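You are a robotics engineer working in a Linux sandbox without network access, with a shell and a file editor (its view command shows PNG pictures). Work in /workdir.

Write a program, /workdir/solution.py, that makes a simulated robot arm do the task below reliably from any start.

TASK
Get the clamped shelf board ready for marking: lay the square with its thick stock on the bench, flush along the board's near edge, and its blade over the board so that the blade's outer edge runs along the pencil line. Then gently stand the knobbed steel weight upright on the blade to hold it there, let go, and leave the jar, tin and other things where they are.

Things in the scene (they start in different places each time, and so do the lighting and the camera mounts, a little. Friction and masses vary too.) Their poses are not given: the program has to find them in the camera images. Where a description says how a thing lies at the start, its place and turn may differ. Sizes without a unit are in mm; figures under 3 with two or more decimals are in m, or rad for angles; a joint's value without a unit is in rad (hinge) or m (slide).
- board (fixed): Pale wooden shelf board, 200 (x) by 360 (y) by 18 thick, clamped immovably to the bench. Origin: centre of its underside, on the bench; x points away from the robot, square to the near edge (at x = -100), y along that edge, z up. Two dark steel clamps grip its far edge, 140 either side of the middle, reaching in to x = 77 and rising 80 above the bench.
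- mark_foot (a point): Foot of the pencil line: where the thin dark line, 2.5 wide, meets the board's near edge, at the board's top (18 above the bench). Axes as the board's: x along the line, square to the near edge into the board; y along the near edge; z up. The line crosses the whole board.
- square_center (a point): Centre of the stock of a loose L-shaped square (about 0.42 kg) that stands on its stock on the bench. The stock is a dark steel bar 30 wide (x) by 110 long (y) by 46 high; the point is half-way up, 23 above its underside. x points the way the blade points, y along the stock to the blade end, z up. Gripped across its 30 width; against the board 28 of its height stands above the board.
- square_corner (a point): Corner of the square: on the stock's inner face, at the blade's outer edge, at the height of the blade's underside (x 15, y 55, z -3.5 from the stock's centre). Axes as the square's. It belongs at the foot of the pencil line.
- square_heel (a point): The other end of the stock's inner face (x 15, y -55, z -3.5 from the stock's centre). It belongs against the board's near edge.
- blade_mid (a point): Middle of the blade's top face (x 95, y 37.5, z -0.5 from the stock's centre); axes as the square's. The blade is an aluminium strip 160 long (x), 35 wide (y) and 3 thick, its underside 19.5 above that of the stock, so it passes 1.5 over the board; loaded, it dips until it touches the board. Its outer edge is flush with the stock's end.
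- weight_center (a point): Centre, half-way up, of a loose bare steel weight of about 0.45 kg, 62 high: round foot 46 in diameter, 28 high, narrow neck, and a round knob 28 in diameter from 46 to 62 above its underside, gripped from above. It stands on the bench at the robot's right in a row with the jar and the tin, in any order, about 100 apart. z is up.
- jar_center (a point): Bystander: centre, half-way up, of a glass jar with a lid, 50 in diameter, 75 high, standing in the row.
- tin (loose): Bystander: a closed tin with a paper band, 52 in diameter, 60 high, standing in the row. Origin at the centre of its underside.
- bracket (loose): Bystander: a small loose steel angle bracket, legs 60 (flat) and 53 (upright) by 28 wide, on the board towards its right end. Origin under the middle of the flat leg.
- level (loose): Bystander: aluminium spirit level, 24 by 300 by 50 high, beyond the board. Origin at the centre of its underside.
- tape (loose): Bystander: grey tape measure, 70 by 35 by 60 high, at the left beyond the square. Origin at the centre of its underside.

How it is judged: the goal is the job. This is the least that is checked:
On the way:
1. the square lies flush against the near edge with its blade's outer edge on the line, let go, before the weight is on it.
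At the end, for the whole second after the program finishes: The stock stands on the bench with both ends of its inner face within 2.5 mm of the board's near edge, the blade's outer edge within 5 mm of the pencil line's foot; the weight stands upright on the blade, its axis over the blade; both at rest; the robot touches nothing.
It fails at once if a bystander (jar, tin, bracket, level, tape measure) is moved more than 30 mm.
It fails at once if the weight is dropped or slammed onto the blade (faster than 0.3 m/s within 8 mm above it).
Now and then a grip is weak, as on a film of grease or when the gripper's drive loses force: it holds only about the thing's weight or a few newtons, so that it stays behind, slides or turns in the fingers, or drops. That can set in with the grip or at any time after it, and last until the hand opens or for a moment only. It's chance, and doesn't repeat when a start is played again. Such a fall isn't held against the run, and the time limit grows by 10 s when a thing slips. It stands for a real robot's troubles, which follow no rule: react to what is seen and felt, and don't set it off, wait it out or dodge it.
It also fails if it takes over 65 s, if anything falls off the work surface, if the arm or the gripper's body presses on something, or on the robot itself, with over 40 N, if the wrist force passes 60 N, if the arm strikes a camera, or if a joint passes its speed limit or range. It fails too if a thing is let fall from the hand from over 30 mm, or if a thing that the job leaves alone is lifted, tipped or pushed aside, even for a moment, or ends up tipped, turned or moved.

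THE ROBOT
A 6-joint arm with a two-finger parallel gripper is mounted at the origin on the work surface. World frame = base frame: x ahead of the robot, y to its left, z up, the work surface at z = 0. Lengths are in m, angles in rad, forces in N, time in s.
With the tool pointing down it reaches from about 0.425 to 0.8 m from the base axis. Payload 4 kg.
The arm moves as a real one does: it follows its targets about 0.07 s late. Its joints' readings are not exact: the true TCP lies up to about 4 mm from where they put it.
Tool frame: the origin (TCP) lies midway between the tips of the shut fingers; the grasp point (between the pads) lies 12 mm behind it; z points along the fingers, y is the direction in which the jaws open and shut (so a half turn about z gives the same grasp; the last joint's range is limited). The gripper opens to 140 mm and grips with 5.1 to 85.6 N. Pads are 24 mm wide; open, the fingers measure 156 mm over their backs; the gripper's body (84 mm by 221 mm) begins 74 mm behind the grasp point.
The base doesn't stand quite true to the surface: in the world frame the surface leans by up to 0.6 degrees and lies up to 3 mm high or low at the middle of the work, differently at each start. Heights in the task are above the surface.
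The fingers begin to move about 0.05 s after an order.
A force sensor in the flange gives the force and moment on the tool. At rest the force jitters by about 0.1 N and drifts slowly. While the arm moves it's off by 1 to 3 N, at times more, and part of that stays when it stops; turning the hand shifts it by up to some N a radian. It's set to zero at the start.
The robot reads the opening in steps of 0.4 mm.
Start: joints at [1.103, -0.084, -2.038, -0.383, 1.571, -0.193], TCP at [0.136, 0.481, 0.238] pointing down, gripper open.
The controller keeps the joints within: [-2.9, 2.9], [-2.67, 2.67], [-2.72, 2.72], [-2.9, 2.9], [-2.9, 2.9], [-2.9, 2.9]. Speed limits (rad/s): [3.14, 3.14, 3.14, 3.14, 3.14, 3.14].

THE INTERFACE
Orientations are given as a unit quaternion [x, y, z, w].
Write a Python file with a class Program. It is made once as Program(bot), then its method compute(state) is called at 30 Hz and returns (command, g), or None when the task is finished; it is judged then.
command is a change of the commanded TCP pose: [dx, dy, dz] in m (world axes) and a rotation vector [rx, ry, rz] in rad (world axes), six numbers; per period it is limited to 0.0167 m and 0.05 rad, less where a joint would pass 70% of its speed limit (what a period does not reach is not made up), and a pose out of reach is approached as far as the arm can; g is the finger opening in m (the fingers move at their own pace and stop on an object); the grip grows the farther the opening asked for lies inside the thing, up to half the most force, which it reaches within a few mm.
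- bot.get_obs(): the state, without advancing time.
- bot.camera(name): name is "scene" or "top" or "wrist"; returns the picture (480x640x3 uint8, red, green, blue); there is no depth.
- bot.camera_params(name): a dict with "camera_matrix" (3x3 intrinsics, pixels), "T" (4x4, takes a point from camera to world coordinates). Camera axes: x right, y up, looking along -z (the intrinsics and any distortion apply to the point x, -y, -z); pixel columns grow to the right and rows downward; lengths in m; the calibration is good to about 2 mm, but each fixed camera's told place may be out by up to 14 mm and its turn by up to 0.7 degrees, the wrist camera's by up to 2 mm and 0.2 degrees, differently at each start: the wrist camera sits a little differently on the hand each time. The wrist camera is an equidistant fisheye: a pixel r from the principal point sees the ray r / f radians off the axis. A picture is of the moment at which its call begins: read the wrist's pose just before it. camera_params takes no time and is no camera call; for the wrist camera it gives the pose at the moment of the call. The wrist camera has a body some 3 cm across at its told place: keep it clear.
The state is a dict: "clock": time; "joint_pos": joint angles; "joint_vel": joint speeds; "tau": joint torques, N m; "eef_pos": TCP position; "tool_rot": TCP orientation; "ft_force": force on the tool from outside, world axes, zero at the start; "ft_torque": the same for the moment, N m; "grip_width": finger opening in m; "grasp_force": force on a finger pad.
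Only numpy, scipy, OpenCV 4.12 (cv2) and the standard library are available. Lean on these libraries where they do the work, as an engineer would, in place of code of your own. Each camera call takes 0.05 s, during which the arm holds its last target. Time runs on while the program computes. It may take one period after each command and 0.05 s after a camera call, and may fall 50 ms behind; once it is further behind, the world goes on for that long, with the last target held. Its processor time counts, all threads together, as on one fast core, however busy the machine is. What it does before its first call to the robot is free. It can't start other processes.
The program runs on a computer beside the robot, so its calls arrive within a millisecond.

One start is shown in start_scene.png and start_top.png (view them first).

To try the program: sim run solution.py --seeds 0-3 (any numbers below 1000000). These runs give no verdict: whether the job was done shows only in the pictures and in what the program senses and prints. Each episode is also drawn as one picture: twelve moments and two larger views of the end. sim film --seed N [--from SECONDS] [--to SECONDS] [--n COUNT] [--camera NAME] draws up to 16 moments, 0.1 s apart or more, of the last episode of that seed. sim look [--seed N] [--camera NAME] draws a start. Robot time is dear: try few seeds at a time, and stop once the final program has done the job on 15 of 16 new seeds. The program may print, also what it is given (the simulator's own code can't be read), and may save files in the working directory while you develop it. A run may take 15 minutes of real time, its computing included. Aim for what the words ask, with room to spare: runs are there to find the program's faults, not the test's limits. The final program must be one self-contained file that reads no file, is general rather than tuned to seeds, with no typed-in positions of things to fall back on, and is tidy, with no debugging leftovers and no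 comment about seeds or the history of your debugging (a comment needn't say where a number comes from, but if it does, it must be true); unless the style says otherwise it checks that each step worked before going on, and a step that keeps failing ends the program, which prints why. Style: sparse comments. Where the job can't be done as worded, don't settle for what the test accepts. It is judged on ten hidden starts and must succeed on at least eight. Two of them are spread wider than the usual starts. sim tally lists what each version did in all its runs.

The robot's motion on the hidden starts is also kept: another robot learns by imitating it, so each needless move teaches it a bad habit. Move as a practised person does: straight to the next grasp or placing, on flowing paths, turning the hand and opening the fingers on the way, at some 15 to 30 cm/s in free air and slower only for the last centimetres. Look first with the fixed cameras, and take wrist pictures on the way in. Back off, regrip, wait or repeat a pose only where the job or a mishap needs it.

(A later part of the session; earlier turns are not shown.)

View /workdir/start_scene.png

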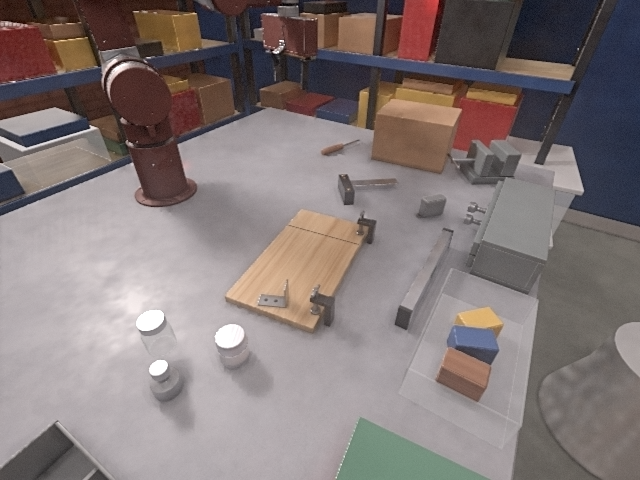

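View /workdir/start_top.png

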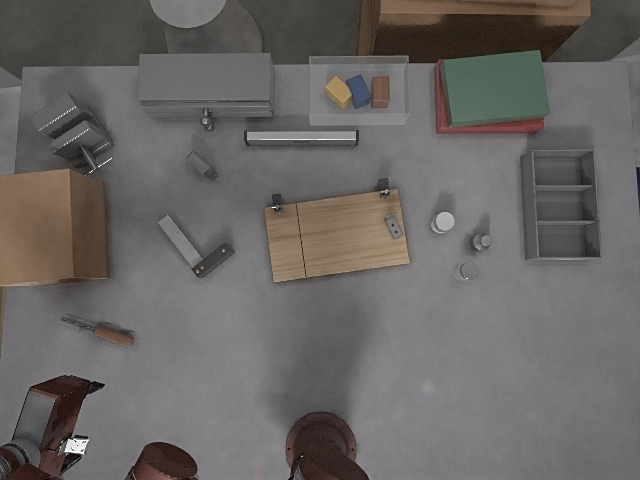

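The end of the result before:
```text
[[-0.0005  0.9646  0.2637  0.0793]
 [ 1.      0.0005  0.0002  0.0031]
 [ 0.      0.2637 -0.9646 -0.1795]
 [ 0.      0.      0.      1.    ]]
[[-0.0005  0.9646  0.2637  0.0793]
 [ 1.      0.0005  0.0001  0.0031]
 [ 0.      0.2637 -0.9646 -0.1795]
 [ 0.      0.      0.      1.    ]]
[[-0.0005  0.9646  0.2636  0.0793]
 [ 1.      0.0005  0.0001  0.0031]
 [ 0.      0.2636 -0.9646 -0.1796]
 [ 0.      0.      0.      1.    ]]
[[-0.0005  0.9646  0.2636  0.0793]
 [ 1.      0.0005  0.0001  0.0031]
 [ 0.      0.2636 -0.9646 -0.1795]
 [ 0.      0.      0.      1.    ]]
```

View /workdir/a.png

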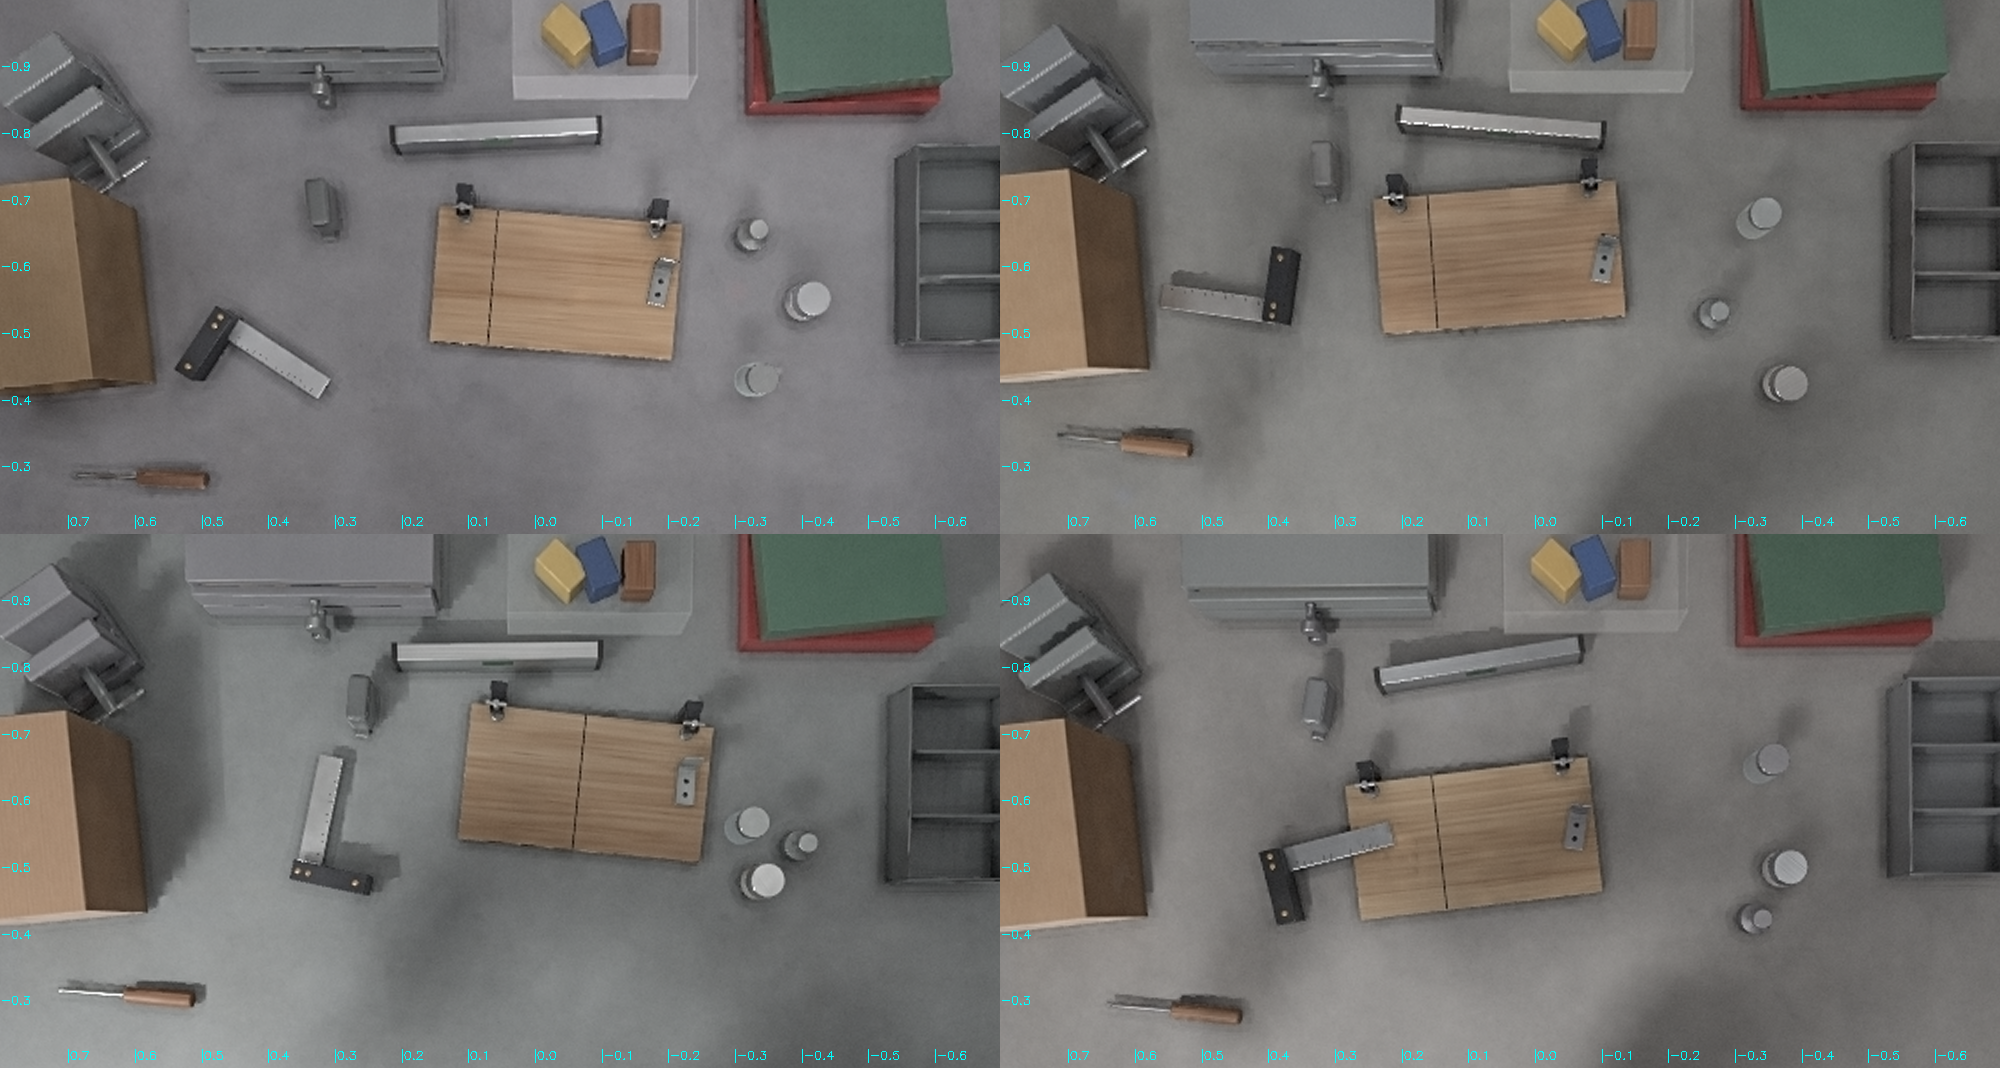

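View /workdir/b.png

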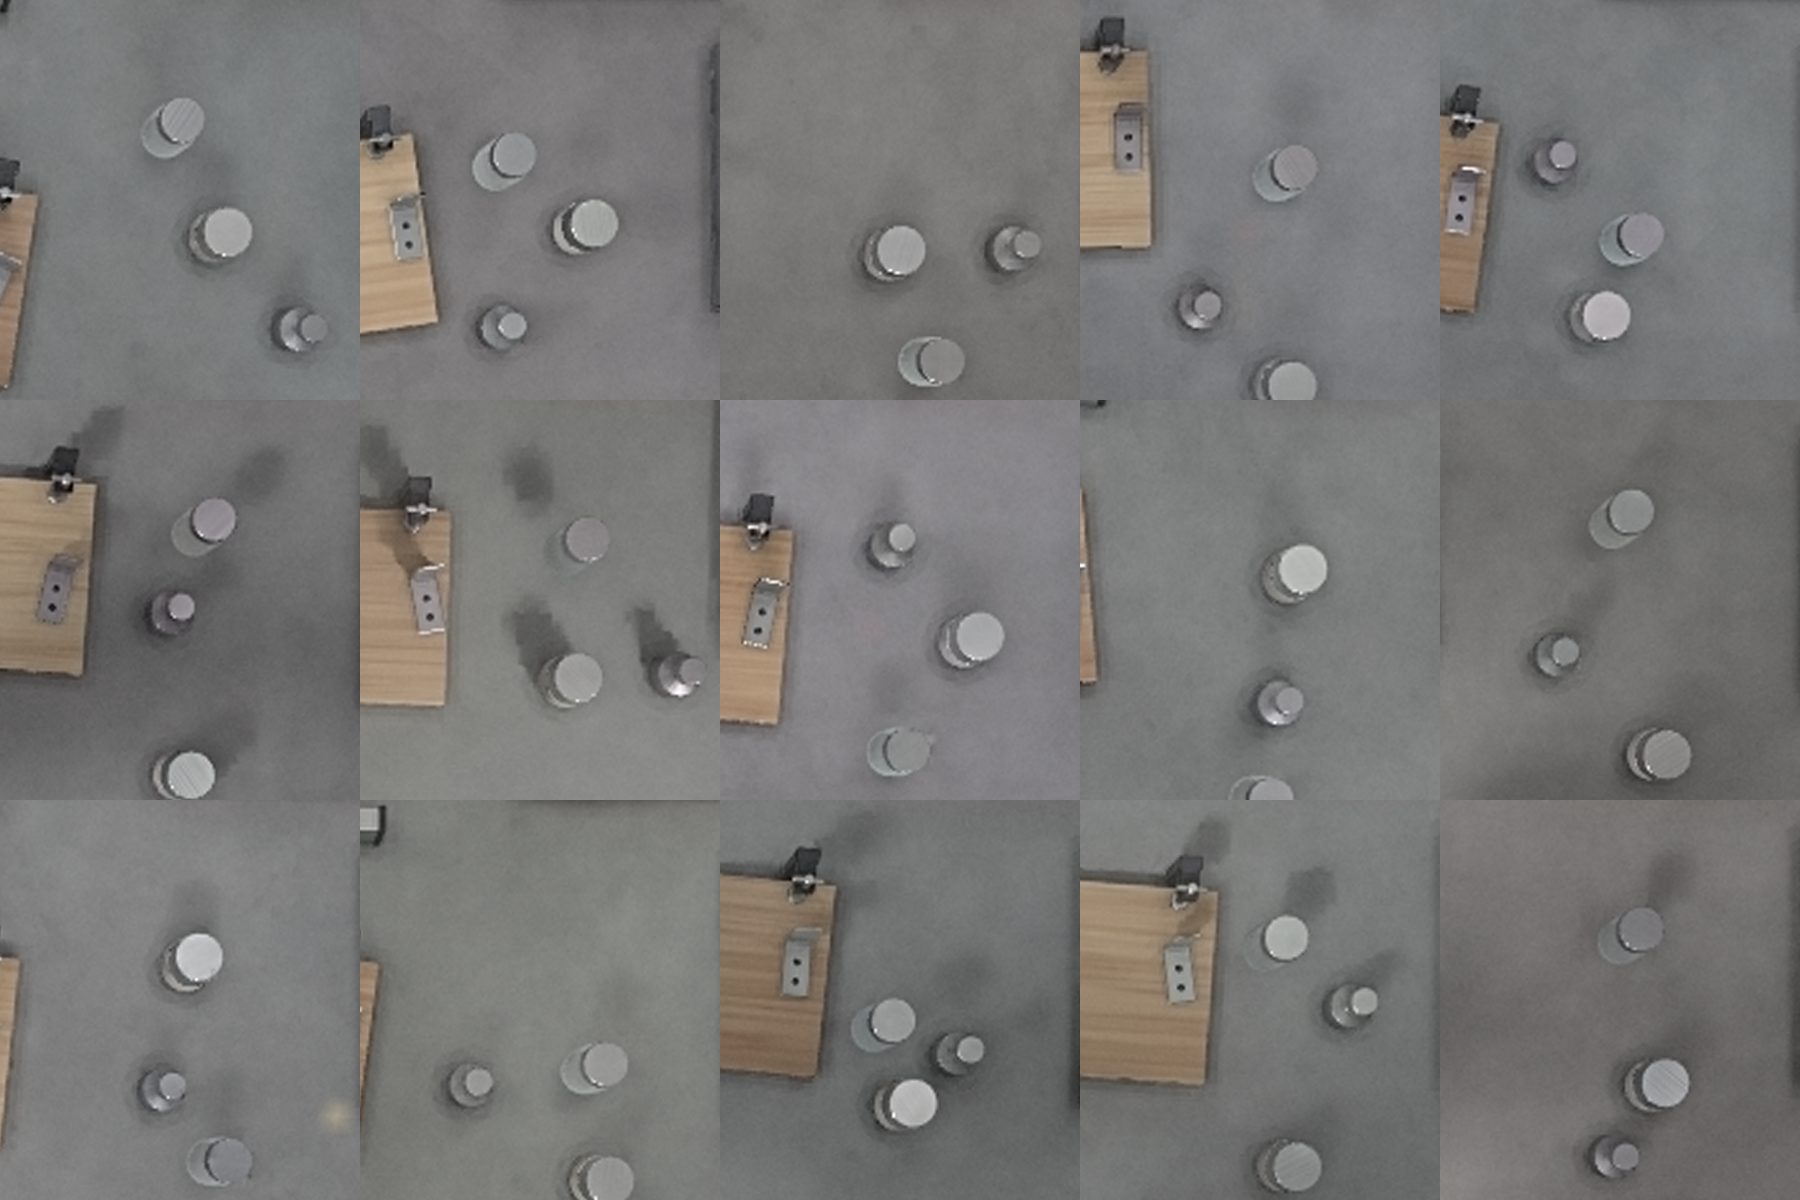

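```bash
cd /workdir; cat > dev/vis.py <<'E'
import cv2
import numpy as np
from scipy.optimize import least_squares
from scipy.spatial.transform import Rotation

cv2.setNumThreads(1)

# Poses of things are [x, y, z, yaw, pitch, roll], with the origin on the underside.
BOARD_BOX = np.array([[-0.100, -0.180, 0.0], [0.100, 0.180, 0.018]])
STOCK_BOX = np.array([[-0.015, -0.055, 0.0], [0.015, 0.055, 0.046]])
BLADE_BOX = np.array([[0.015, 0.020, 0.0195], [0.175, 0.055, 0.0225]])


def wrap(angle):
    return (angle + np.pi) % (2 * np.pi) - np.pi


def rotation(pose):
    return Rotation.from_euler("ZYX", pose[3:6]).as_matrix()


def to_world(pose, points):
    return np.asarray(points) @ rotation(pose).T + pose[:3]


def to_local(pose, points):
    return (np.asarray(points) - pose[:3]) @ rotation(pose)


def flat_pose(x, y, z=0.0, yaw=0.0):
    return np.array([x, y, z, yaw, 0.0, 0.0])


def sample(image, uv):
    uv = uv.astype(np.float32)
    return cv2.remap(image, uv[..., 0], uv[..., 1], cv2.INTER_LINEAR, borderMode=cv2.BORDER_REPLICATE)


def behind_box(box, eye, points):
    """Which points the box hides from the eye, all in the box's frame."""
    ray = points - eye
    ray[ray == 0] = 1e-9
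    a, b = (box[0] - eye) / ray, (box[1] - eye) / ray
    enter, leave = np.minimum(a, b).max(1), np.maximum(a, b).min(1)
    return (enter < leave) & (enter < 1) & (leave > 0)


class View:
    """A picture with its calibration. Channels: log brightness and woodenness (red over blue)."""

    def __init__(self, picture, params, fisheye=False, blockers=()):
        self.picture = picture
        rgb = cv2.GaussianBlur(picture.astype(np.float32), (0, 0), 0.7) + 12
        self.grey = cv2.log(cv2.cvtColor(rgb, cv2.COLOR_RGB2GRAY))
        self.wood = cv2.log(rgb[..., 0] / rgb[..., 2])
        self.K, T = np.array(params["camera_matrix"]), np.array(params["T"])
        self.axes, self.eye = T[:3, :3] * [1, -1, -1], T[:3, 3]
        self.fisheye = fisheye
        self.blockers = list(blockers)

    def project(self, points):
        p = (points - self.eye) @ self.axes
        if self.fisheye:
            r = np.hypot(p[..., 0], p[..., 1]) + 1e-12
            scale = np.arctan2(r, p[..., 2]) / r
        else:
            scale = 1 / p[..., 2]
        return p[..., :2] * (scale * self.K[0, 0])[..., None] + self.K[:2, 2]

    def sees(self, points):
        uv = self.project(points)
        ok = np.all((uv > 6) & (uv < [634, 474]), axis=1)
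        for pose, box in self.blockers:
            ok &= ~behind_box(box, to_local(pose, self.eye), to_local(pose, points))
        return ok

    def pixel_size(self, point):
        return np.linalg.norm(point[:3] - self.eye) / self.K[0, 0]


class Plan:
    """A horizontal grid (rows along x, columns along y) onto which pictures are rectified."""

    def __init__(self, xs, ys, z, step):
        self.step = step
        x, y = np.meshgrid(np.arange(*xs, step), np.arange(*ys, step), indexing="ij")
        self.points = np.dstack([x, y, np.full_like(x, z)]).astype(np.float32)

    def image(self, view, channel):
        return sample(getattr(view, channel), view.project(self.points))

    def peaks(self, score, count, spacing):
        size = int(spacing / self.step) * 2 + 1
        rows, cols = np.nonzero(score == cv2.dilate(score, np.ones((size, size), np.uint8)))
        order = np.argsort(-score[rows, cols])[:count]
        return list(zip(rows[order], cols[order]))


# An outline is an array of rows: point (3), tangent (3), kind. The tangent runs so that the
# thing lies on its left as seen from the eye.
ANY, DARK, WOOD, LINE = range(4)


def segment(a, b, kind, spacing):
    a, b = np.asarray(a, float), np.asarray(b, float)
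    length = np.linalg.norm(b - a)
    n = max(int(length / spacing), 2)
    points = a + np.outer((np.arange(n) + 0.5) / n, b - a)
    return np.c_[points, np.tile((b - a) / length, (n, 1)), np.full(n, kind)]


def box_outline(box, eye, kind, spacing):
    facing = np.array([eye < box[0], eye > box[1]])
    parts = []
    for i in range(3):
        j, k = (i + 1) % 3, (i + 2) % 3
        if box[1, i] - box[0, i] < 0.02:
            continue
        for sj in (0, 1):
            for sk in (0, 1):
                if facing[sj, j] != facing[sk, k]:
                    ends = box.copy()
                    ends[:, j], ends[:, k] = box[sj, j], box[sk, k]
                    if np.cross(ends[1] - ends[0], box.mean(0) - ends[0]) @ (eye - ends[0]) < 0:
                        ends = ends[::-1]
                    parts.append(segment(*ends, kind, spacing))
    return np.vstack(parts)


def square_outline(eye):
    stock = box_outline(STOCK_BOX, eye, DARK, 0.004)
    blade = box_outline(BLADE_BOX, eye, ANY, 0.005)
    stock = stock[~behind_box(BLADE_BOX + [[-0.001], [0.001]], eye, stock[:, :3])]
    blade = blade[~behind_box(STOCK_BOX + [[-0.002], [0.002]], eye, blade[:, :3])]
    return np.vstack([stock, blade])


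def board_outline(line):
    def outline(eye):
        edges = box_outline(BOARD_BOX, eye, WOOD, 0.008)
        if line is None:
            return edges
        return np.vstack([edges, segment([-0.097, line, 0.018], [0.07, line, 0.018], LINE, 0.004)])
    return outline


def circle(radius, z, count):
    a = np.arange(count) * 2 * np.pi / count
    c, s, o = np.cos(a), np.sin(a), np.zeros(count)
    return np.c_[radius * c, radius * s, o + z, -s, c, o, o + ANY]


def turned_outline(*drums):
    """Outline of a stack of cylinders, each (radius, bottom, top)."""
    def outline(eye):
        parts = []
        for radius, bottom, top in drums:
            foot = circle(radius, bottom, 36)
            parts += [circle(radius, top, 36), foot[foot[:, :2] @ eye[:2] > radius ** 2]]
            if np.hypot(*eye[:2]) > 3 * radius:
                for side in (-1, 1):
                    a = np.arctan2(eye[1], eye[0]) + side * np.arccos(radius / np.hypot(*eye[:2]))
                    x, y = radius * np.cos(a), radius * np.sin(a)
                    parts.append(segment([x, y, bottom], [x, y, top], ANY, 0.006))
        rows = np.vstack(parts)
        for radius, bottom, top in drums:
            for z in (bottom, (bottom + top) / 2, top):
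                crossing = rows[:, :3] + (eye - rows[:, :3]) * ((z - rows[:, 2]) / (eye[2] - rows[:, 2]))[:, None]
                rows = rows[(rows[:, 2] >= bottom) | (np.hypot(*crossing[:, :2].T) > radius + 0.001)]
        return rows
    return outline


weight_outline = turned_outline((0.023, 0.0, 0.028), (0.014, 0.046, 0.062))
jar_outline = turned_outline((0.024, 0.065, 0.075))
tin_outline = turned_outline((0.026, 0.0, 0.060))


def edge_profiles(view, outline, pose, reach):
    """Edge strength across each visible outline point, from -reach to reach pixels."""
    rows = outline(to_local(pose, view.eye))
    rows = rows[view.sees(to_world(pose, rows[:, :3]))]
    if len(rows) < 8:
        return None
    uv = view.project(to_world(pose, rows[:, :3]))
    along = view.project(to_world(pose, rows[:, :3] + 1e-4 * rows[:, 3:6])) - uv
    along /= np.linalg.norm(along, axis=1)[:, None]
    normal = np.c_[-along[:, 1], along[:, 0]]
    half = int(np.clip(round(0.0025 / view.pixel_size(pose)), 2, 7))
    grid = uv[:, None] + np.arange(-reach - half, reach + half + 1)[:, None] * normal[:, None]
    grey, wood = (sum(sample(c, grid + k * along[:, None]) for k in (-1, 0, 1)) / 3 for c in (view.grey, view.wood))

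    def at(profile, shift):
        return profile[:, half + shift:profile.shape[1] - half + shift]

    step = at(grey, 1) - at(grey, -1)
    ridge = (at(grey, half) + at(grey, -half) + at(grey, half - 1) + at(grey, 1 - half)) / 4 \
        - (at(grey, 0) + at(grey, 1) + at(grey, -1)) / 3
    strength = np.choose(rows[:, 6:].astype(int), [np.abs(step), step, at(wood, -1) - at(wood, 1), ridge])
    return rows[:, :3], uv, normal, np.maximum(strength, 0)


def match_edges(view, outline, pose, reach):
    pixels = int(max(reach / view.pixel_size(pose), 2.5) + 1)
    found = edge_profiles(view, outline, pose, pixels)
    if found is None:
        return None
    points, uv, normal, strength = found
    offsets = np.arange(-pixels, pixels + 1)
    best = np.argmax((strength * np.exp(-0.7 * (offsets / pixels) ** 2))[:, 1:-1], axis=1) + 1
    a, b, c = (strength[np.arange(len(best)), best + k] for k in (-1, 0, 1))
    shift = offsets[best] + np.clip(0.5 * (a - c) / np.minimum(a - 2 * b + c, -1e-6), -0.5, 0.5)
    trust = np.clip((b - 0.02) / 0.06, 0, 1) * (b >= np.maximum(a, c))
    return view, points, uv + shift[:, None] * normal, normal, trust


def fit(outline, pose, views, spread, reaches, prior=None):
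    """Fit a pose to the edges in the views. A zero in spread holds that coordinate.
    Returns the pose and the share of the visible outline that lies on an edge."""
    pose, spread = np.array(pose, float), np.array(spread, float)
    prior = pose.copy() if prior is None else prior
    free = spread > 0
    for reach in reaches:
        matches = [m for m in (match_edges(v, outline, pose, reach) for v in views) if m is not None]
        if not matches:
            return pose, 0.0
        trust = np.concatenate([m[4] for m in matches])
        slack = max(0.25 * reach / views[-1].pixel_size(pose), 0.7)

        def misses(q):
            turn = rotation(q).T
            return np.concatenate([((v.project(p @ turn + q[:3]) - uv) * n).sum(1) for v, p, uv, n, _ in matches])

        def residuals(x):
            q = prior.copy()
            q[free] += x * spread[free]
            e = misses(q) / slack
            return np.r_[trust * np.sign(e) * np.sqrt(np.log1p(e * e)), x]

        x = least_squares(residuals, (pose - prior)[free] / spread[free], method="lm", xtol=1e-2, ftol=1e-3,
                          max_nfev=60).x
        pose[free] = prior[free] + x * spread[free]
    tolerance = max(0.001 / views[-1].pixel_size(pose), 1.0)
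    return pose, float(np.mean(trust * (np.abs(misses(pose)) < tolerance)))


def find_board(top):
    plan = Plan((0.25, 0.95), (-0.55, 0.55), 0.018, 0.003)
    mask = (plan.image(top, "wood") > 0.22).astype(np.uint8)
    mask = cv2.morphologyEx(mask, cv2.MORPH_CLOSE, np.ones((5, 5), np.uint8))
    best = (0.08, None)
    for contour in cv2.findContours(mask, cv2.RETR_EXTERNAL, cv2.CHAIN_APPROX_SIMPLE)[0]:
        corners = cv2.boxPoints(cv2.minAreaRect(contour))[:, ::-1] * plan.step + plan.points[0, 0, :2]
        short, long = sorted([corners[1] - corners[0], corners[2] - corners[1]], key=np.linalg.norm)
        error = abs(np.linalg.norm(short) - 0.2) + abs(np.linalg.norm(long) - 0.36)
        if error < best[0]:
            best = (error, flat_pose(*corners.mean(0), 0.0, np.arctan(short[1] / short[0])))
    if best[1] is None:
        return None, None
    pose, _ = fit(board_outline(None), best[1], [top], [0.02, 0.02, 0.02, 0.1, 0, 0], [0.012, 0.005])
    ys = np.arange(-0.17, 0.17, 0.0005)
    x, y = np.meshgrid(np.linspace(-0.09, 0.06, 60), ys)
    shade = np.mean(sample(top.grey, top.project(to_world(pose, np.dstack([x, y, 0 * x + 0.018])))), axis=1)
    ridge = np.minimum(shade[:-24], shade[24:]) - shade[12:-12]
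    ridge = np.convolve(ridge, np.hanning(9), "same")
    return pose, ys[12 + np.argmax(ridge)]


def find_square(top):
    plan = Plan((0.2, 0.85), (-0.35, 0.62), 0.035, 0.004)
    grey = plan.image(top, "grey") + 0.5 * np.abs(plan.image(top, "wood"))
    x, y = np.mgrid[-18:19, -18:19] * plan.step
    yaws = np.arange(24) * np.pi / 24
    scores = []
    for yaw in yaws:
        u, v = x * np.cos(yaw) + y * np.sin(yaw), y * np.cos(yaw) - x * np.sin(yaw)
        inside = (abs(u) < 0.015) & (abs(v) < 0.055)
        around = (abs(u) < 0.036) & (abs(v) < 0.07) & ((abs(u) > 0.022) | (abs(v) > 0.06))
        scores.append(cv2.filter2D(grey, -1, np.float32(around / around.sum() - inside / inside.sum())))
    scores = np.array(scores)
    fits = []
    for r, c in plan.peaks(scores.max(0), 3, 0.04):
        for flip in (0, np.pi):
            guess = flat_pose(*plan.points[r, c, :2], 0.0, yaws[scores[:, r, c].argmax()] + flip)
            fits.append(fit(square_outline, guess, [top], [0.01, 0.01, 0, 0.1, 0, 0], [0.014, 0.007, 0.004]))
        if max(f[1] for f in fits) > 0.7:
            break
    return max(fits, key=lambda f: f[1])


def ring_score(view, plan, radius):
    """How well a level circle of this radius is outlined about each point of the plan."""
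    grey = plan.image(view, "grey")
    gx, gy = cv2.Sobel(grey, -1, 0, 1, scale=0.125), cv2.Sobel(grey, -1, 1, 0, scale=0.125)
    norm = gx * gx + gy * gy + (8 * plan.step) ** 2
    n = int(radius / plan.step) + 3
    x, y = np.mgrid[-n:n + 1, -n:n + 1] * plan.step
    ring = np.exp(-0.5 * ((np.hypot(x, y) - radius) / plan.step) ** 2)
    ring, twice = ring / ring.sum(), 2 * np.arctan2(y, x)
    return cv2.filter2D((gx * gx - gy * gy) / norm, -1, np.float32(ring * np.cos(twice))) \
        + cv2.filter2D(2 * gx * gy / norm, -1, np.float32(ring * np.sin(twice)))
E
cat > dev/t1.py <<'E'
import sys,pickle,time; sys.path.insert(0,'dev')
from vis import *
np.set_printoptions(precision=4,suppress=True,linewidth=200)
for i in range(16):
    d=pickle.load(open(f'data/s{i}.pkl','rb'))
    t=time.time(); top=View(d['top'],d['top_p']); sc=View(d['scene'],d['scene_p'])
    b,l=find_board(top); t1=time.time(); s,q=find_square(top); t2=time.time()
    _,qb=fit(board_outline(l),b,[top],[.01,.01,.01,.1,0,0],[.004])
    b2,qb2=fit(board_outline(l),b,[sc],[.02,.02,.02,.05,0,0],[.03,.012,.005])
    print(i,b[:4],round(l,4),round(qb,2),(b2-b)[:4],round(qb2,2),s[:4],round(q,2),'%.3f %.3f'%(t1-t,t2-t1))
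    def P(z): return Plan((.3,.8),(-.56,-.12),z,.002)
    for nm,sco in (('w',ring_score(top,P(.062),.014)*.6+.4*ring_score(top,P(.024),.023)),('knob',ring_score(top,P(.062),.014)),('lid',ring_score(top,P(.067),.0245))):
        print('    ',nm,[(P(0).points[r,c,:2].astype(float).round(3).tolist(),round(float(sco[r,c]),2)) for r,c in P(0).peaks(sco,4,.03)])
E
python3 dev/t1.py
```

```text
0 [ 0.5163  0.0103  0.0328 -0.1539] 0.0965 0.9 [ 0.0001 -0.0047 -0.0113  0.0085] 0.66 [0.4135 0.3434 0.     6.0112] 0.87 0.023 0.100
     w [([0.552, -0.378], 0.52), ([0.452, -0.454], 0.5), ([0.666, -0.328], 0.43), ([0.578, -0.138], 0.39)]
     knob [([0.452, -0.452], 0.54), ([0.58, -0.14], 0.51), ([0.65, -0.56], 0.41), ([0.726, -0.558], 0.4)]
     lid [([0.548, -0.366], 0.88), ([0.656, -0.318], 0.66), ([0.45, -0.44], 0.5), ([0.798, -0.12], 0.46)]
1 [ 0.5312 -0.0352  0.0238  0.1336] 0.034 0.84 [ 0.0206 -0.0211 -0.0223  0.0004] 0.69 [ 0.8575  0.1983  0.     -0.1597] 0.33 0.016 0.131
     w [([0.454, -0.292], 0.68), ([0.562, -0.384], 0.49), ([0.63, -0.3], 0.44), ([0.632, -0.16], 0.35)]
     knob [([0.454, -0.292], 0.76), ([0.634, -0.16], 0.53), ([0.732, -0.54], 0.44), ([0.566, -0.372], 0.37)]
     lid [([0.556, -0.372], 0.82), ([0.622, -0.29], 0.65), ([0.456, -0.278], 0.59), ([0.65, -0.158], 0.47)]
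2 [ 0.5759  0.0594  0.0394 -0.1213] 0.073 0.8 [-0.0072  0.0006 -0.0291  0.0055] 0.75 [0.7634 0.0936 0.     0.0149] 0.33 0.014 0.111
     w [([0.536, -0.446], 0.59), ([0.534, -0.33], 0.53), ([0.42, -0.37], 0.39), ([0.656, -0.558], 0.33)]
     knob [([0.536, -0.446], 0.64), ([0.656, -0.558], 0.47), ([0.558, -0.558], 0.45), ([0.742, -0.528], 0.4)]
     lid [([0.53, -0.32], 0.85), ([0.418, -0.356], 0.7), ([0.532, -0.434], 0.52), ([0.728, -0.524], 0.33)]
3 [ 0.6298 -0.0349  0.0279  0.0257] 0.0365 0.73 [ 0.0028  0.0122 -0.0349  0.0033] 0.81 [0.515  0.2805 0.     2.0084] 0.94 0.016 0.079
     w [([0.394, -0.362], 0.51), ([0.476, -0.266], 0.51), ([0.72, -0.172], 0.44), ([0.616, -0.362], 0.39)]
     knob [([0.72, -0.17], 0.63), ([0.474, -0.266], 0.49), ([0.642, -0.186], 0.41), ([0.736, -0.542], 0.36)]
     lid [([0.394, -0.35], 0.86), ([0.474, -0.254], 0.65), ([0.61, -0.35], 0.6), ([0.652, -0.19], 0.35)]
4 [ 0.5897 -0.0155  0.012  -0.1333] 0.0285 0.87 [-0.0002  0.0014 -0.0046  0.006 ] 0.84 [0.4589 0.389  0.     4.8416] 0.96 0.013 0.081
     w [([0.626, -0.262], 0.6), ([0.466, -0.316], 0.55), ([0.548, -0.348], 0.45), ([0.654, -0.16], 0.39)]
     knob [([0.624, -0.262], 0.7), ([0.654, -0.16], 0.58), ([0.72, -0.52], 0.38), ([0.634, -0.554], 0.37)]
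     lid [([0.464, -0.304], 0.86), ([0.544, -0.336], 0.65), ([0.62, -0.256], 0.47), ([0.724, -0.558], 0.43)]
5 [ 0.6179 -0.0575  0.0225 -0.0728] 0.0285 0.77 [ 0.0073 -0.0059 -0.0183  0.0116] 0.73 [0.4773 0.3498 0.     3.392 ] 0.79 0.014 0.080
     w [([0.574, -0.322], 0.71), ([0.404, -0.34], 0.58), ([0.666, -0.36], 0.49), ([0.758, -0.246], 0.36)]
     knob [([0.574, -0.32], 0.81), ([0.692, -0.2], 0.51), ([0.74, -0.558], 0.48), ([0.566, -0.19], 0.46)]
     lid [([0.406, -0.328], 0.85), ([0.656, -0.35], 0.65), ([0.568, -0.312], 0.53), ([0.604, -0.206], 0.43)]
6 [ 0.5785 -0.0533  0.0385 -0.0304] 0.0605 0.7 [ 0.0063 -0.0008 -0.0273  0.0007] 0.79 [0.5292 0.3903 0.     5.2501] 0.92 0.015 0.120
     w [([0.506, -0.368], 0.42), ([0.508, -0.474], 0.39), ([0.634, -0.216], 0.3), ([0.708, -0.312], 0.3)]
     knob [([0.694, -0.31], 0.45), ([0.634, -0.216], 0.43), ([0.588, -0.204], 0.41), ([0.754, -0.558], 0.4)]
     lid [([0.502, -0.356], 0.76), ([0.7, -0.306], 0.52), ([0.638, -0.362], 0.47), ([0.504, -0.458], 0.42)]
7 [ 0.5697 -0.0323  0.0222 -0.077 ] 0.0915 0.85 [ 0.001   0.0057 -0.0147 -0.01  ] 0.66 [0.4822 0.4755 0.     4.1245] 0.95 0.014 0.082
     w [([0.644, -0.322], 0.58), ([0.548, -0.41], 0.51), ([0.672, -0.18], 0.4), ([0.562, -0.56], 0.36)]
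     knob [([0.642, -0.32], 0.69), ([0.672, -0.178], 0.52), ([0.562, -0.56], 0.45), ([0.656, -0.558], 0.43)]
     lid [([0.544, -0.398], 0.86), ([0.43, -0.322], 0.47), ([0.636, -0.31], 0.46), ([0.66, -0.182], 0.39)]
8 [0.5834 0.0253 0.0337 0.081 ] 0.03 0.77 [ 0.0177  0.0061 -0.042  -0.0015] 0.67 [0.4199 0.3069 0.     0.05  ] 0.96 0.014 0.110
     w [([0.478, -0.35], 0.63), ([0.618, -0.372], 0.53), ([0.378, -0.34], 0.46), ([0.794, -0.148], 0.34)]
     knob [([0.478, -0.348], 0.59), ([0.794, -0.148], 0.39), ([0.564, -0.12], 0.38), ([0.618, -0.37], 0.34)]
     lid [([0.61, -0.36], 0.9), ([0.38, -0.326], 0.71), ([0.48, -0.336], 0.63), ([0.64, -0.12], 0.39)]
9 [0.6085 0.0491 0.0264 0.0786] 0.0975 0.77 [-0.0138 -0.0034 -0.0195  0.005 ] 0.69 [0.5679 0.3707 0.     1.4343] 0.86 0.013 0.080
     w [([0.53, -0.264], 0.63), ([0.426, -0.378], 0.52), ([0.676, -0.338], 0.5), ([0.754, -0.554], 0.3)]
     knob [([0.528, -0.264], 0.66), ([0.658, -0.556], 0.48), ([0.752, -0.556], 0.46), ([0.676, -0.334], 0.39)]
     lid [([0.426, -0.364], 0.86), ([0.666, -0.326], 0.68), ([0.524, -0.252], 0.63), ([0.742, -0.56], 0.44)]
10 [ 0.5459  0.0243  0.0248 -0.1058] -0.0025 0.81 [ 0.0135  0.0037 -0.0131 -0.0017] 0.74 [0.4752 0.3543 0.     1.3059] 0.99 0.014 0.112
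     w [([0.628, -0.348], 0.56), ([0.494, -0.31], 0.56), ([0.466, -0.476], 0.42), ([0.42, -0.376], 0.33)]
     knob [([0.464, -0.476], 0.61), ([0.494, -0.31], 0.61), ([0.558, -0.554], 0.39), ([0.626, -0.348], 0.36)]
     lid [([0.622, -0.336], 0.87), ([0.494, -0.298], 0.58), ([0.42, -0.364], 0.5), ([0.458, -0.122], 0.4)]
11 [ 0.5474  0.0259  0.0239 -0.1402] 0.0985 0.87 [ 0.0082 -0.0067 -0.0312  0.0034] 0.74 [0.4005 0.3704 0.     3.8642] 0.96 0.014 0.077
     w [([0.498, -0.258], 0.68), ([0.4, -0.4], 0.46), ([0.518, -0.394], 0.44), ([0.76, -0.146], 0.43)]
     knob [([0.498, -0.258], 0.78), ([0.546, -0.558], 0.5), ([0.76, -0.146], 0.5), ([0.728, -0.556], 0.47)]
     lid [([0.4, -0.388], 0.76), ([0.514, -0.38], 0.61), ([0.494, -0.244], 0.56), ([0.72, -0.56], 0.45)]
12 [ 0.6213 -0.0757  0.0185 -0.1002] 0.01 0.85 [ 0.0015 -0.0046 -0.0372 -0.0053] 0.78 [0.48   0.2804 0.     6.0675] 0.6 0.014 0.118
     w [([0.53, -0.39], 0.7), ([0.48, -0.342], 0.55), ([0.564, -0.32], 0.52), ([0.598, -0.216], 0.36)]
     knob [([0.53, -0.39], 0.85), ([0.694, -0.222], 0.55), ([0.598, -0.216], 0.53), ([0.74, -0.55], 0.41)]
     lid [([0.476, -0.33], 0.92), ([0.558, -0.308], 0.71), ([0.528, -0.378], 0.58), ([0.608, -0.222], 0.4)]
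13 [ 0.6076 -0.098   0.0319 -0.074 ] 0.101 0.75 [-0.0148 -0.0099 -0.0365 -0.0036] 0.74 [0.4227 0.3052 0.     0.5709] 0.9 0.014 0.098
     w [([0.578, -0.424], 0.64), ([0.412, -0.368], 0.52), ([0.648, -0.354], 0.51), ([0.754, -0.552], 0.37)]
     knob [([0.578, -0.422], 0.75), ([0.754, -0.554], 0.62), ([0.57, -0.55], 0.53), ([0.62, -0.238], 0.43)]
     lid [([0.414, -0.354], 0.86), ([0.64, -0.342], 0.71), ([0.576, -0.41], 0.57), ([0.688, -0.368], 0.47)]
14 [0.5397 0.0871 0.0308 0.1164] 0.05 0.8 [-0.0025 -0.0017 -0.0255 -0.0027] 0.67 [0.4706 0.3692 0.     4.9578] 0.88 0.015 0.078
     w [([0.424, -0.324], 0.58), ([0.5, -0.376], 0.53), ([0.656, -0.348], 0.36), ([0.658, -0.55], 0.34)]
     knob [([0.424, -0.324], 0.64), ([0.656, -0.55], 0.52), ([0.566, -0.55], 0.44), ([0.504, -0.358], 0.4)]
     lid [([0.496, -0.362], 0.89), ([0.424, -0.31], 0.54), ([0.648, -0.336], 0.52), ([0.504, -0.51], 0.43)]
15 [ 0.5993  0.0158  0.0352 -0.1371] -0.001 0.75 [ 0.0013 -0.0021 -0.0408 -0.0025] 0.54 [0.4739 0.4591 0.     3.3311] 0.43 0.015 0.129
     w [([0.402, -0.336], 0.69), ([0.552, -0.332], 0.56), ([0.644, -0.322], 0.5), ([0.75, -0.138], 0.38)]
     knob [([0.402, -0.336], 0.76), ([0.748, -0.138], 0.49), ([0.664, -0.13], 0.47), ([0.744, -0.556], 0.45)]
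     lid [([0.548, -0.322], 0.85), ([0.636, -0.312], 0.61), ([0.67, -0.352], 0.59), ([0.406, -0.324], 0.54)]
```

```bash
cd /workdir; python3 - <<'E'
s=open('dev/vis.py').read()
s=s.replace('''        rgb = cv2.GaussianBlur(picture.astype(np.float32), (0, 0), 0.7) + 12
        self.grey = cv2.log(cv2.cvtColor(rgb, cv2.COLOR_RGB2GRAY))
        self.wood = cv2.log(rgb[..., 0] / rgb[..., 2])
''','''        rgb = cv2.GaussianBlur(picture.astype(np.float32), (0, 0), 0.7)
        rgb /= np.median(rgb[:360:8, ::8, 1]) + 5
        self.grey = cv2.cvtColor(rgb, cv2.COLOR_RGB2GRAY)
        self.wood = rgb[..., 0] - rgb[..., 2]
''').replace('"wood") > 0.22)','"wood") > 0.22 * plan.image(top, "grey"))')
s=s.replace('''grey = plan.image(top, "grey") + 0.5 * np.abs(plan.image(top, "wood"))''','''grey = np.log(plan.image(top, "grey") + 0.1)''')
s=s.replace("plan.peaks(scores.max(0), 3, 0.04)","plan.peaks(scores.max(0), 6, 0.03)")
open('dev/vis.py','w').write(s)
E
cat > dev/draw.py <<'E'
import cv2,numpy as np
def overlay(S,view,items,scale=2,base=None):
    im=cv2.resize(view.picture,None,fx=scale,fy=scale,interpolation=cv2.INTER_CUBIC)
    for o,p in items:
        r=o(S.to_local(p,view.eye)); w=S.to_world(p,r[:,:3]); w=w[view.sees(w)]
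        for u in view.project(w): cv2.circle(im,tuple(np.round(((u+.5)*scale-.5)*8).astype(int)),8,(0,255,0),-1,cv2.LINE_AA,3)
    return im[...,::-1]
E
cat > dev/t1.py <<'E'
import sys,pickle,time; sys.path.insert(0,'dev')
from vis import *
import vis,draw
np.set_printoptions(precision=4,suppress=True,linewidth=200)
ims=[]
for i in range(16):
    d=pickle.load(open(f'data/s{i}.pkl','rb'))
    t=time.time(); top=View(d['top'],d['top_p']); sc=View(d['scene'],d['scene_p'])
    b,l=find_board(top); t1=time.time(); s,q=find_square(top); t2=time.time()
    _,qb=fit(board_outline(l),b,[top],[.01,.01,.01,.1,0,0],[.004])
    b2,qb2=fit(board_outline(l),b,[sc],[.02,.02,.02,.05,0,0],[.03,.012,.005])
    print(i,b[:4],round(l,4),round(qb,2),(b2-b)[:4],round(qb2,2),s[:4],round(q,2),'%.3f %.3f'%(t1-t,t2-t1))
    if i in (1,2,12,15): ims.append(draw.overlay(vis,top,[(square_outline,s),(board_outline(l),b)],3)[450:1000,330:1300])
cv2.imwrite('a.png',np.vstack([np.hstack(ims[:2]),np.hstack(ims[2:])]))
E
python3 dev/t1.py
```

View /workdir/a.png

```text
0 [ 0.5193  0.0106  0.0081 -0.1548] 0.099 0.95 [-0.0084  0.0033  0.0054  0.0124] 0.66 [0.4136 0.3436 0.     6.0091] 0.86 0.024 0.098
1 [ 0.535  -0.0365 -0.0088  0.1355] 0.0345 0.91 [ 0.0092 -0.0111 -0.0015  0.0029] 0.78 [ 0.8141 -0.3459  0.      0.0204] 0.53 0.016 0.159
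2 [ 0.581   0.0615  0.0092 -0.1258] 0.0745 0.96 [-0.0189  0.0114 -0.0115  0.0106] 0.69 [0.4287 0.4751 0.     5.1529] 0.55 0.016 0.157
3 [ 0.6352 -0.035   0.0037  0.0261] 0.037 0.91 [-0.0072  0.0192 -0.0201  0.0041] 0.93 [0.515  0.2805 0.     2.0079] 0.86 0.017 0.079
4 [ 0.5934 -0.0157 -0.0116 -0.1344] 0.029 0.95 [-0.0093  0.0079  0.0128  0.0044] 0.85 [0.4588 0.3891 0.     4.8419] 0.97 0.017 0.084
5 [ 0.6242 -0.0588 -0.0118 -0.0734] 0.0295 0.95 [-0.0053  0.0031  0.0051  0.0184] 0.85 [0.4772 0.35   0.     3.3941] 0.82 0.018 0.083
6 [ 0.5839 -0.0552  0.0028 -0.0299] 0.0625 0.91 [-0.0053  0.0086 -0.0013  0.0037] 0.45 [0.5292 0.3902 0.     5.2496] 0.92 0.016 0.119
7 [ 0.5744 -0.0331 -0.0008 -0.0762] 0.0935 0.95 [-0.0083  0.0148  0.0002 -0.009 ] 0.63 [0.4822 0.4756 0.     4.1254] 0.95 0.016 0.082
8 [0.5888 0.0257 0.0038 0.0824] 0.031 0.93 [ 0.0052  0.0155 -0.0231 -0.0029] 0.88 [0.4199 0.3069 0.     0.0503] 0.93 0.016 0.082
9 [ 0.6132  0.0509 -0.0029  0.0786] 0.0995 0.92 [-0.0237  0.0017  0.0031  0.0066] 0.79 [0.5682 0.3706 0.     1.4371] 0.9 0.017 0.083
10 [ 0.5498  0.0252 -0.0024 -0.1089] -0.0025 0.95 [-0.0019  0.019  -0.0024  0.0018] 0.64 [0.4751 0.3543 0.     1.3059] 0.98 0.016 0.079
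11 [ 0.5516  0.0266 -0.0063 -0.1386] 0.101 0.96 [-0.0034  0.0038 -0.0128  0.0027] 0.88 [0.4006 0.3705 0.     3.8643] 0.97 0.016 0.078
12 [ 0.6257 -0.077  -0.0039 -0.1012] 0.01 0.98 [-0.0051 -0.0003 -0.017  -0.0041] 0.78 [0.4797 0.2802 0.     6.0697] 0.58 0.016 0.163
13 [ 0.6117 -0.1002  0.0047 -0.0748] 0.103 0.94 [-0.0231 -0.0027 -0.0153 -0.0025] 0.88 [0.4227 0.3051 0.     0.5714] 0.95 0.015 0.130
14 [ 0.5424  0.0888 -0.0008  0.1165] 0.0515 0.91 [-0.0149  0.0097 -0.0055  0.0005] 0.62 [0.4703 0.3693 0.     4.9607] 0.88 0.015 0.080
15 [ 0.6031  0.0173  0.0009 -0.1355] -0.0015 0.95 [-0.0069  0.0046 -0.0141  0.0016] 0.65 [0.4737 0.4589 0.     3.332 ] 0.41 0.016 0.158
```

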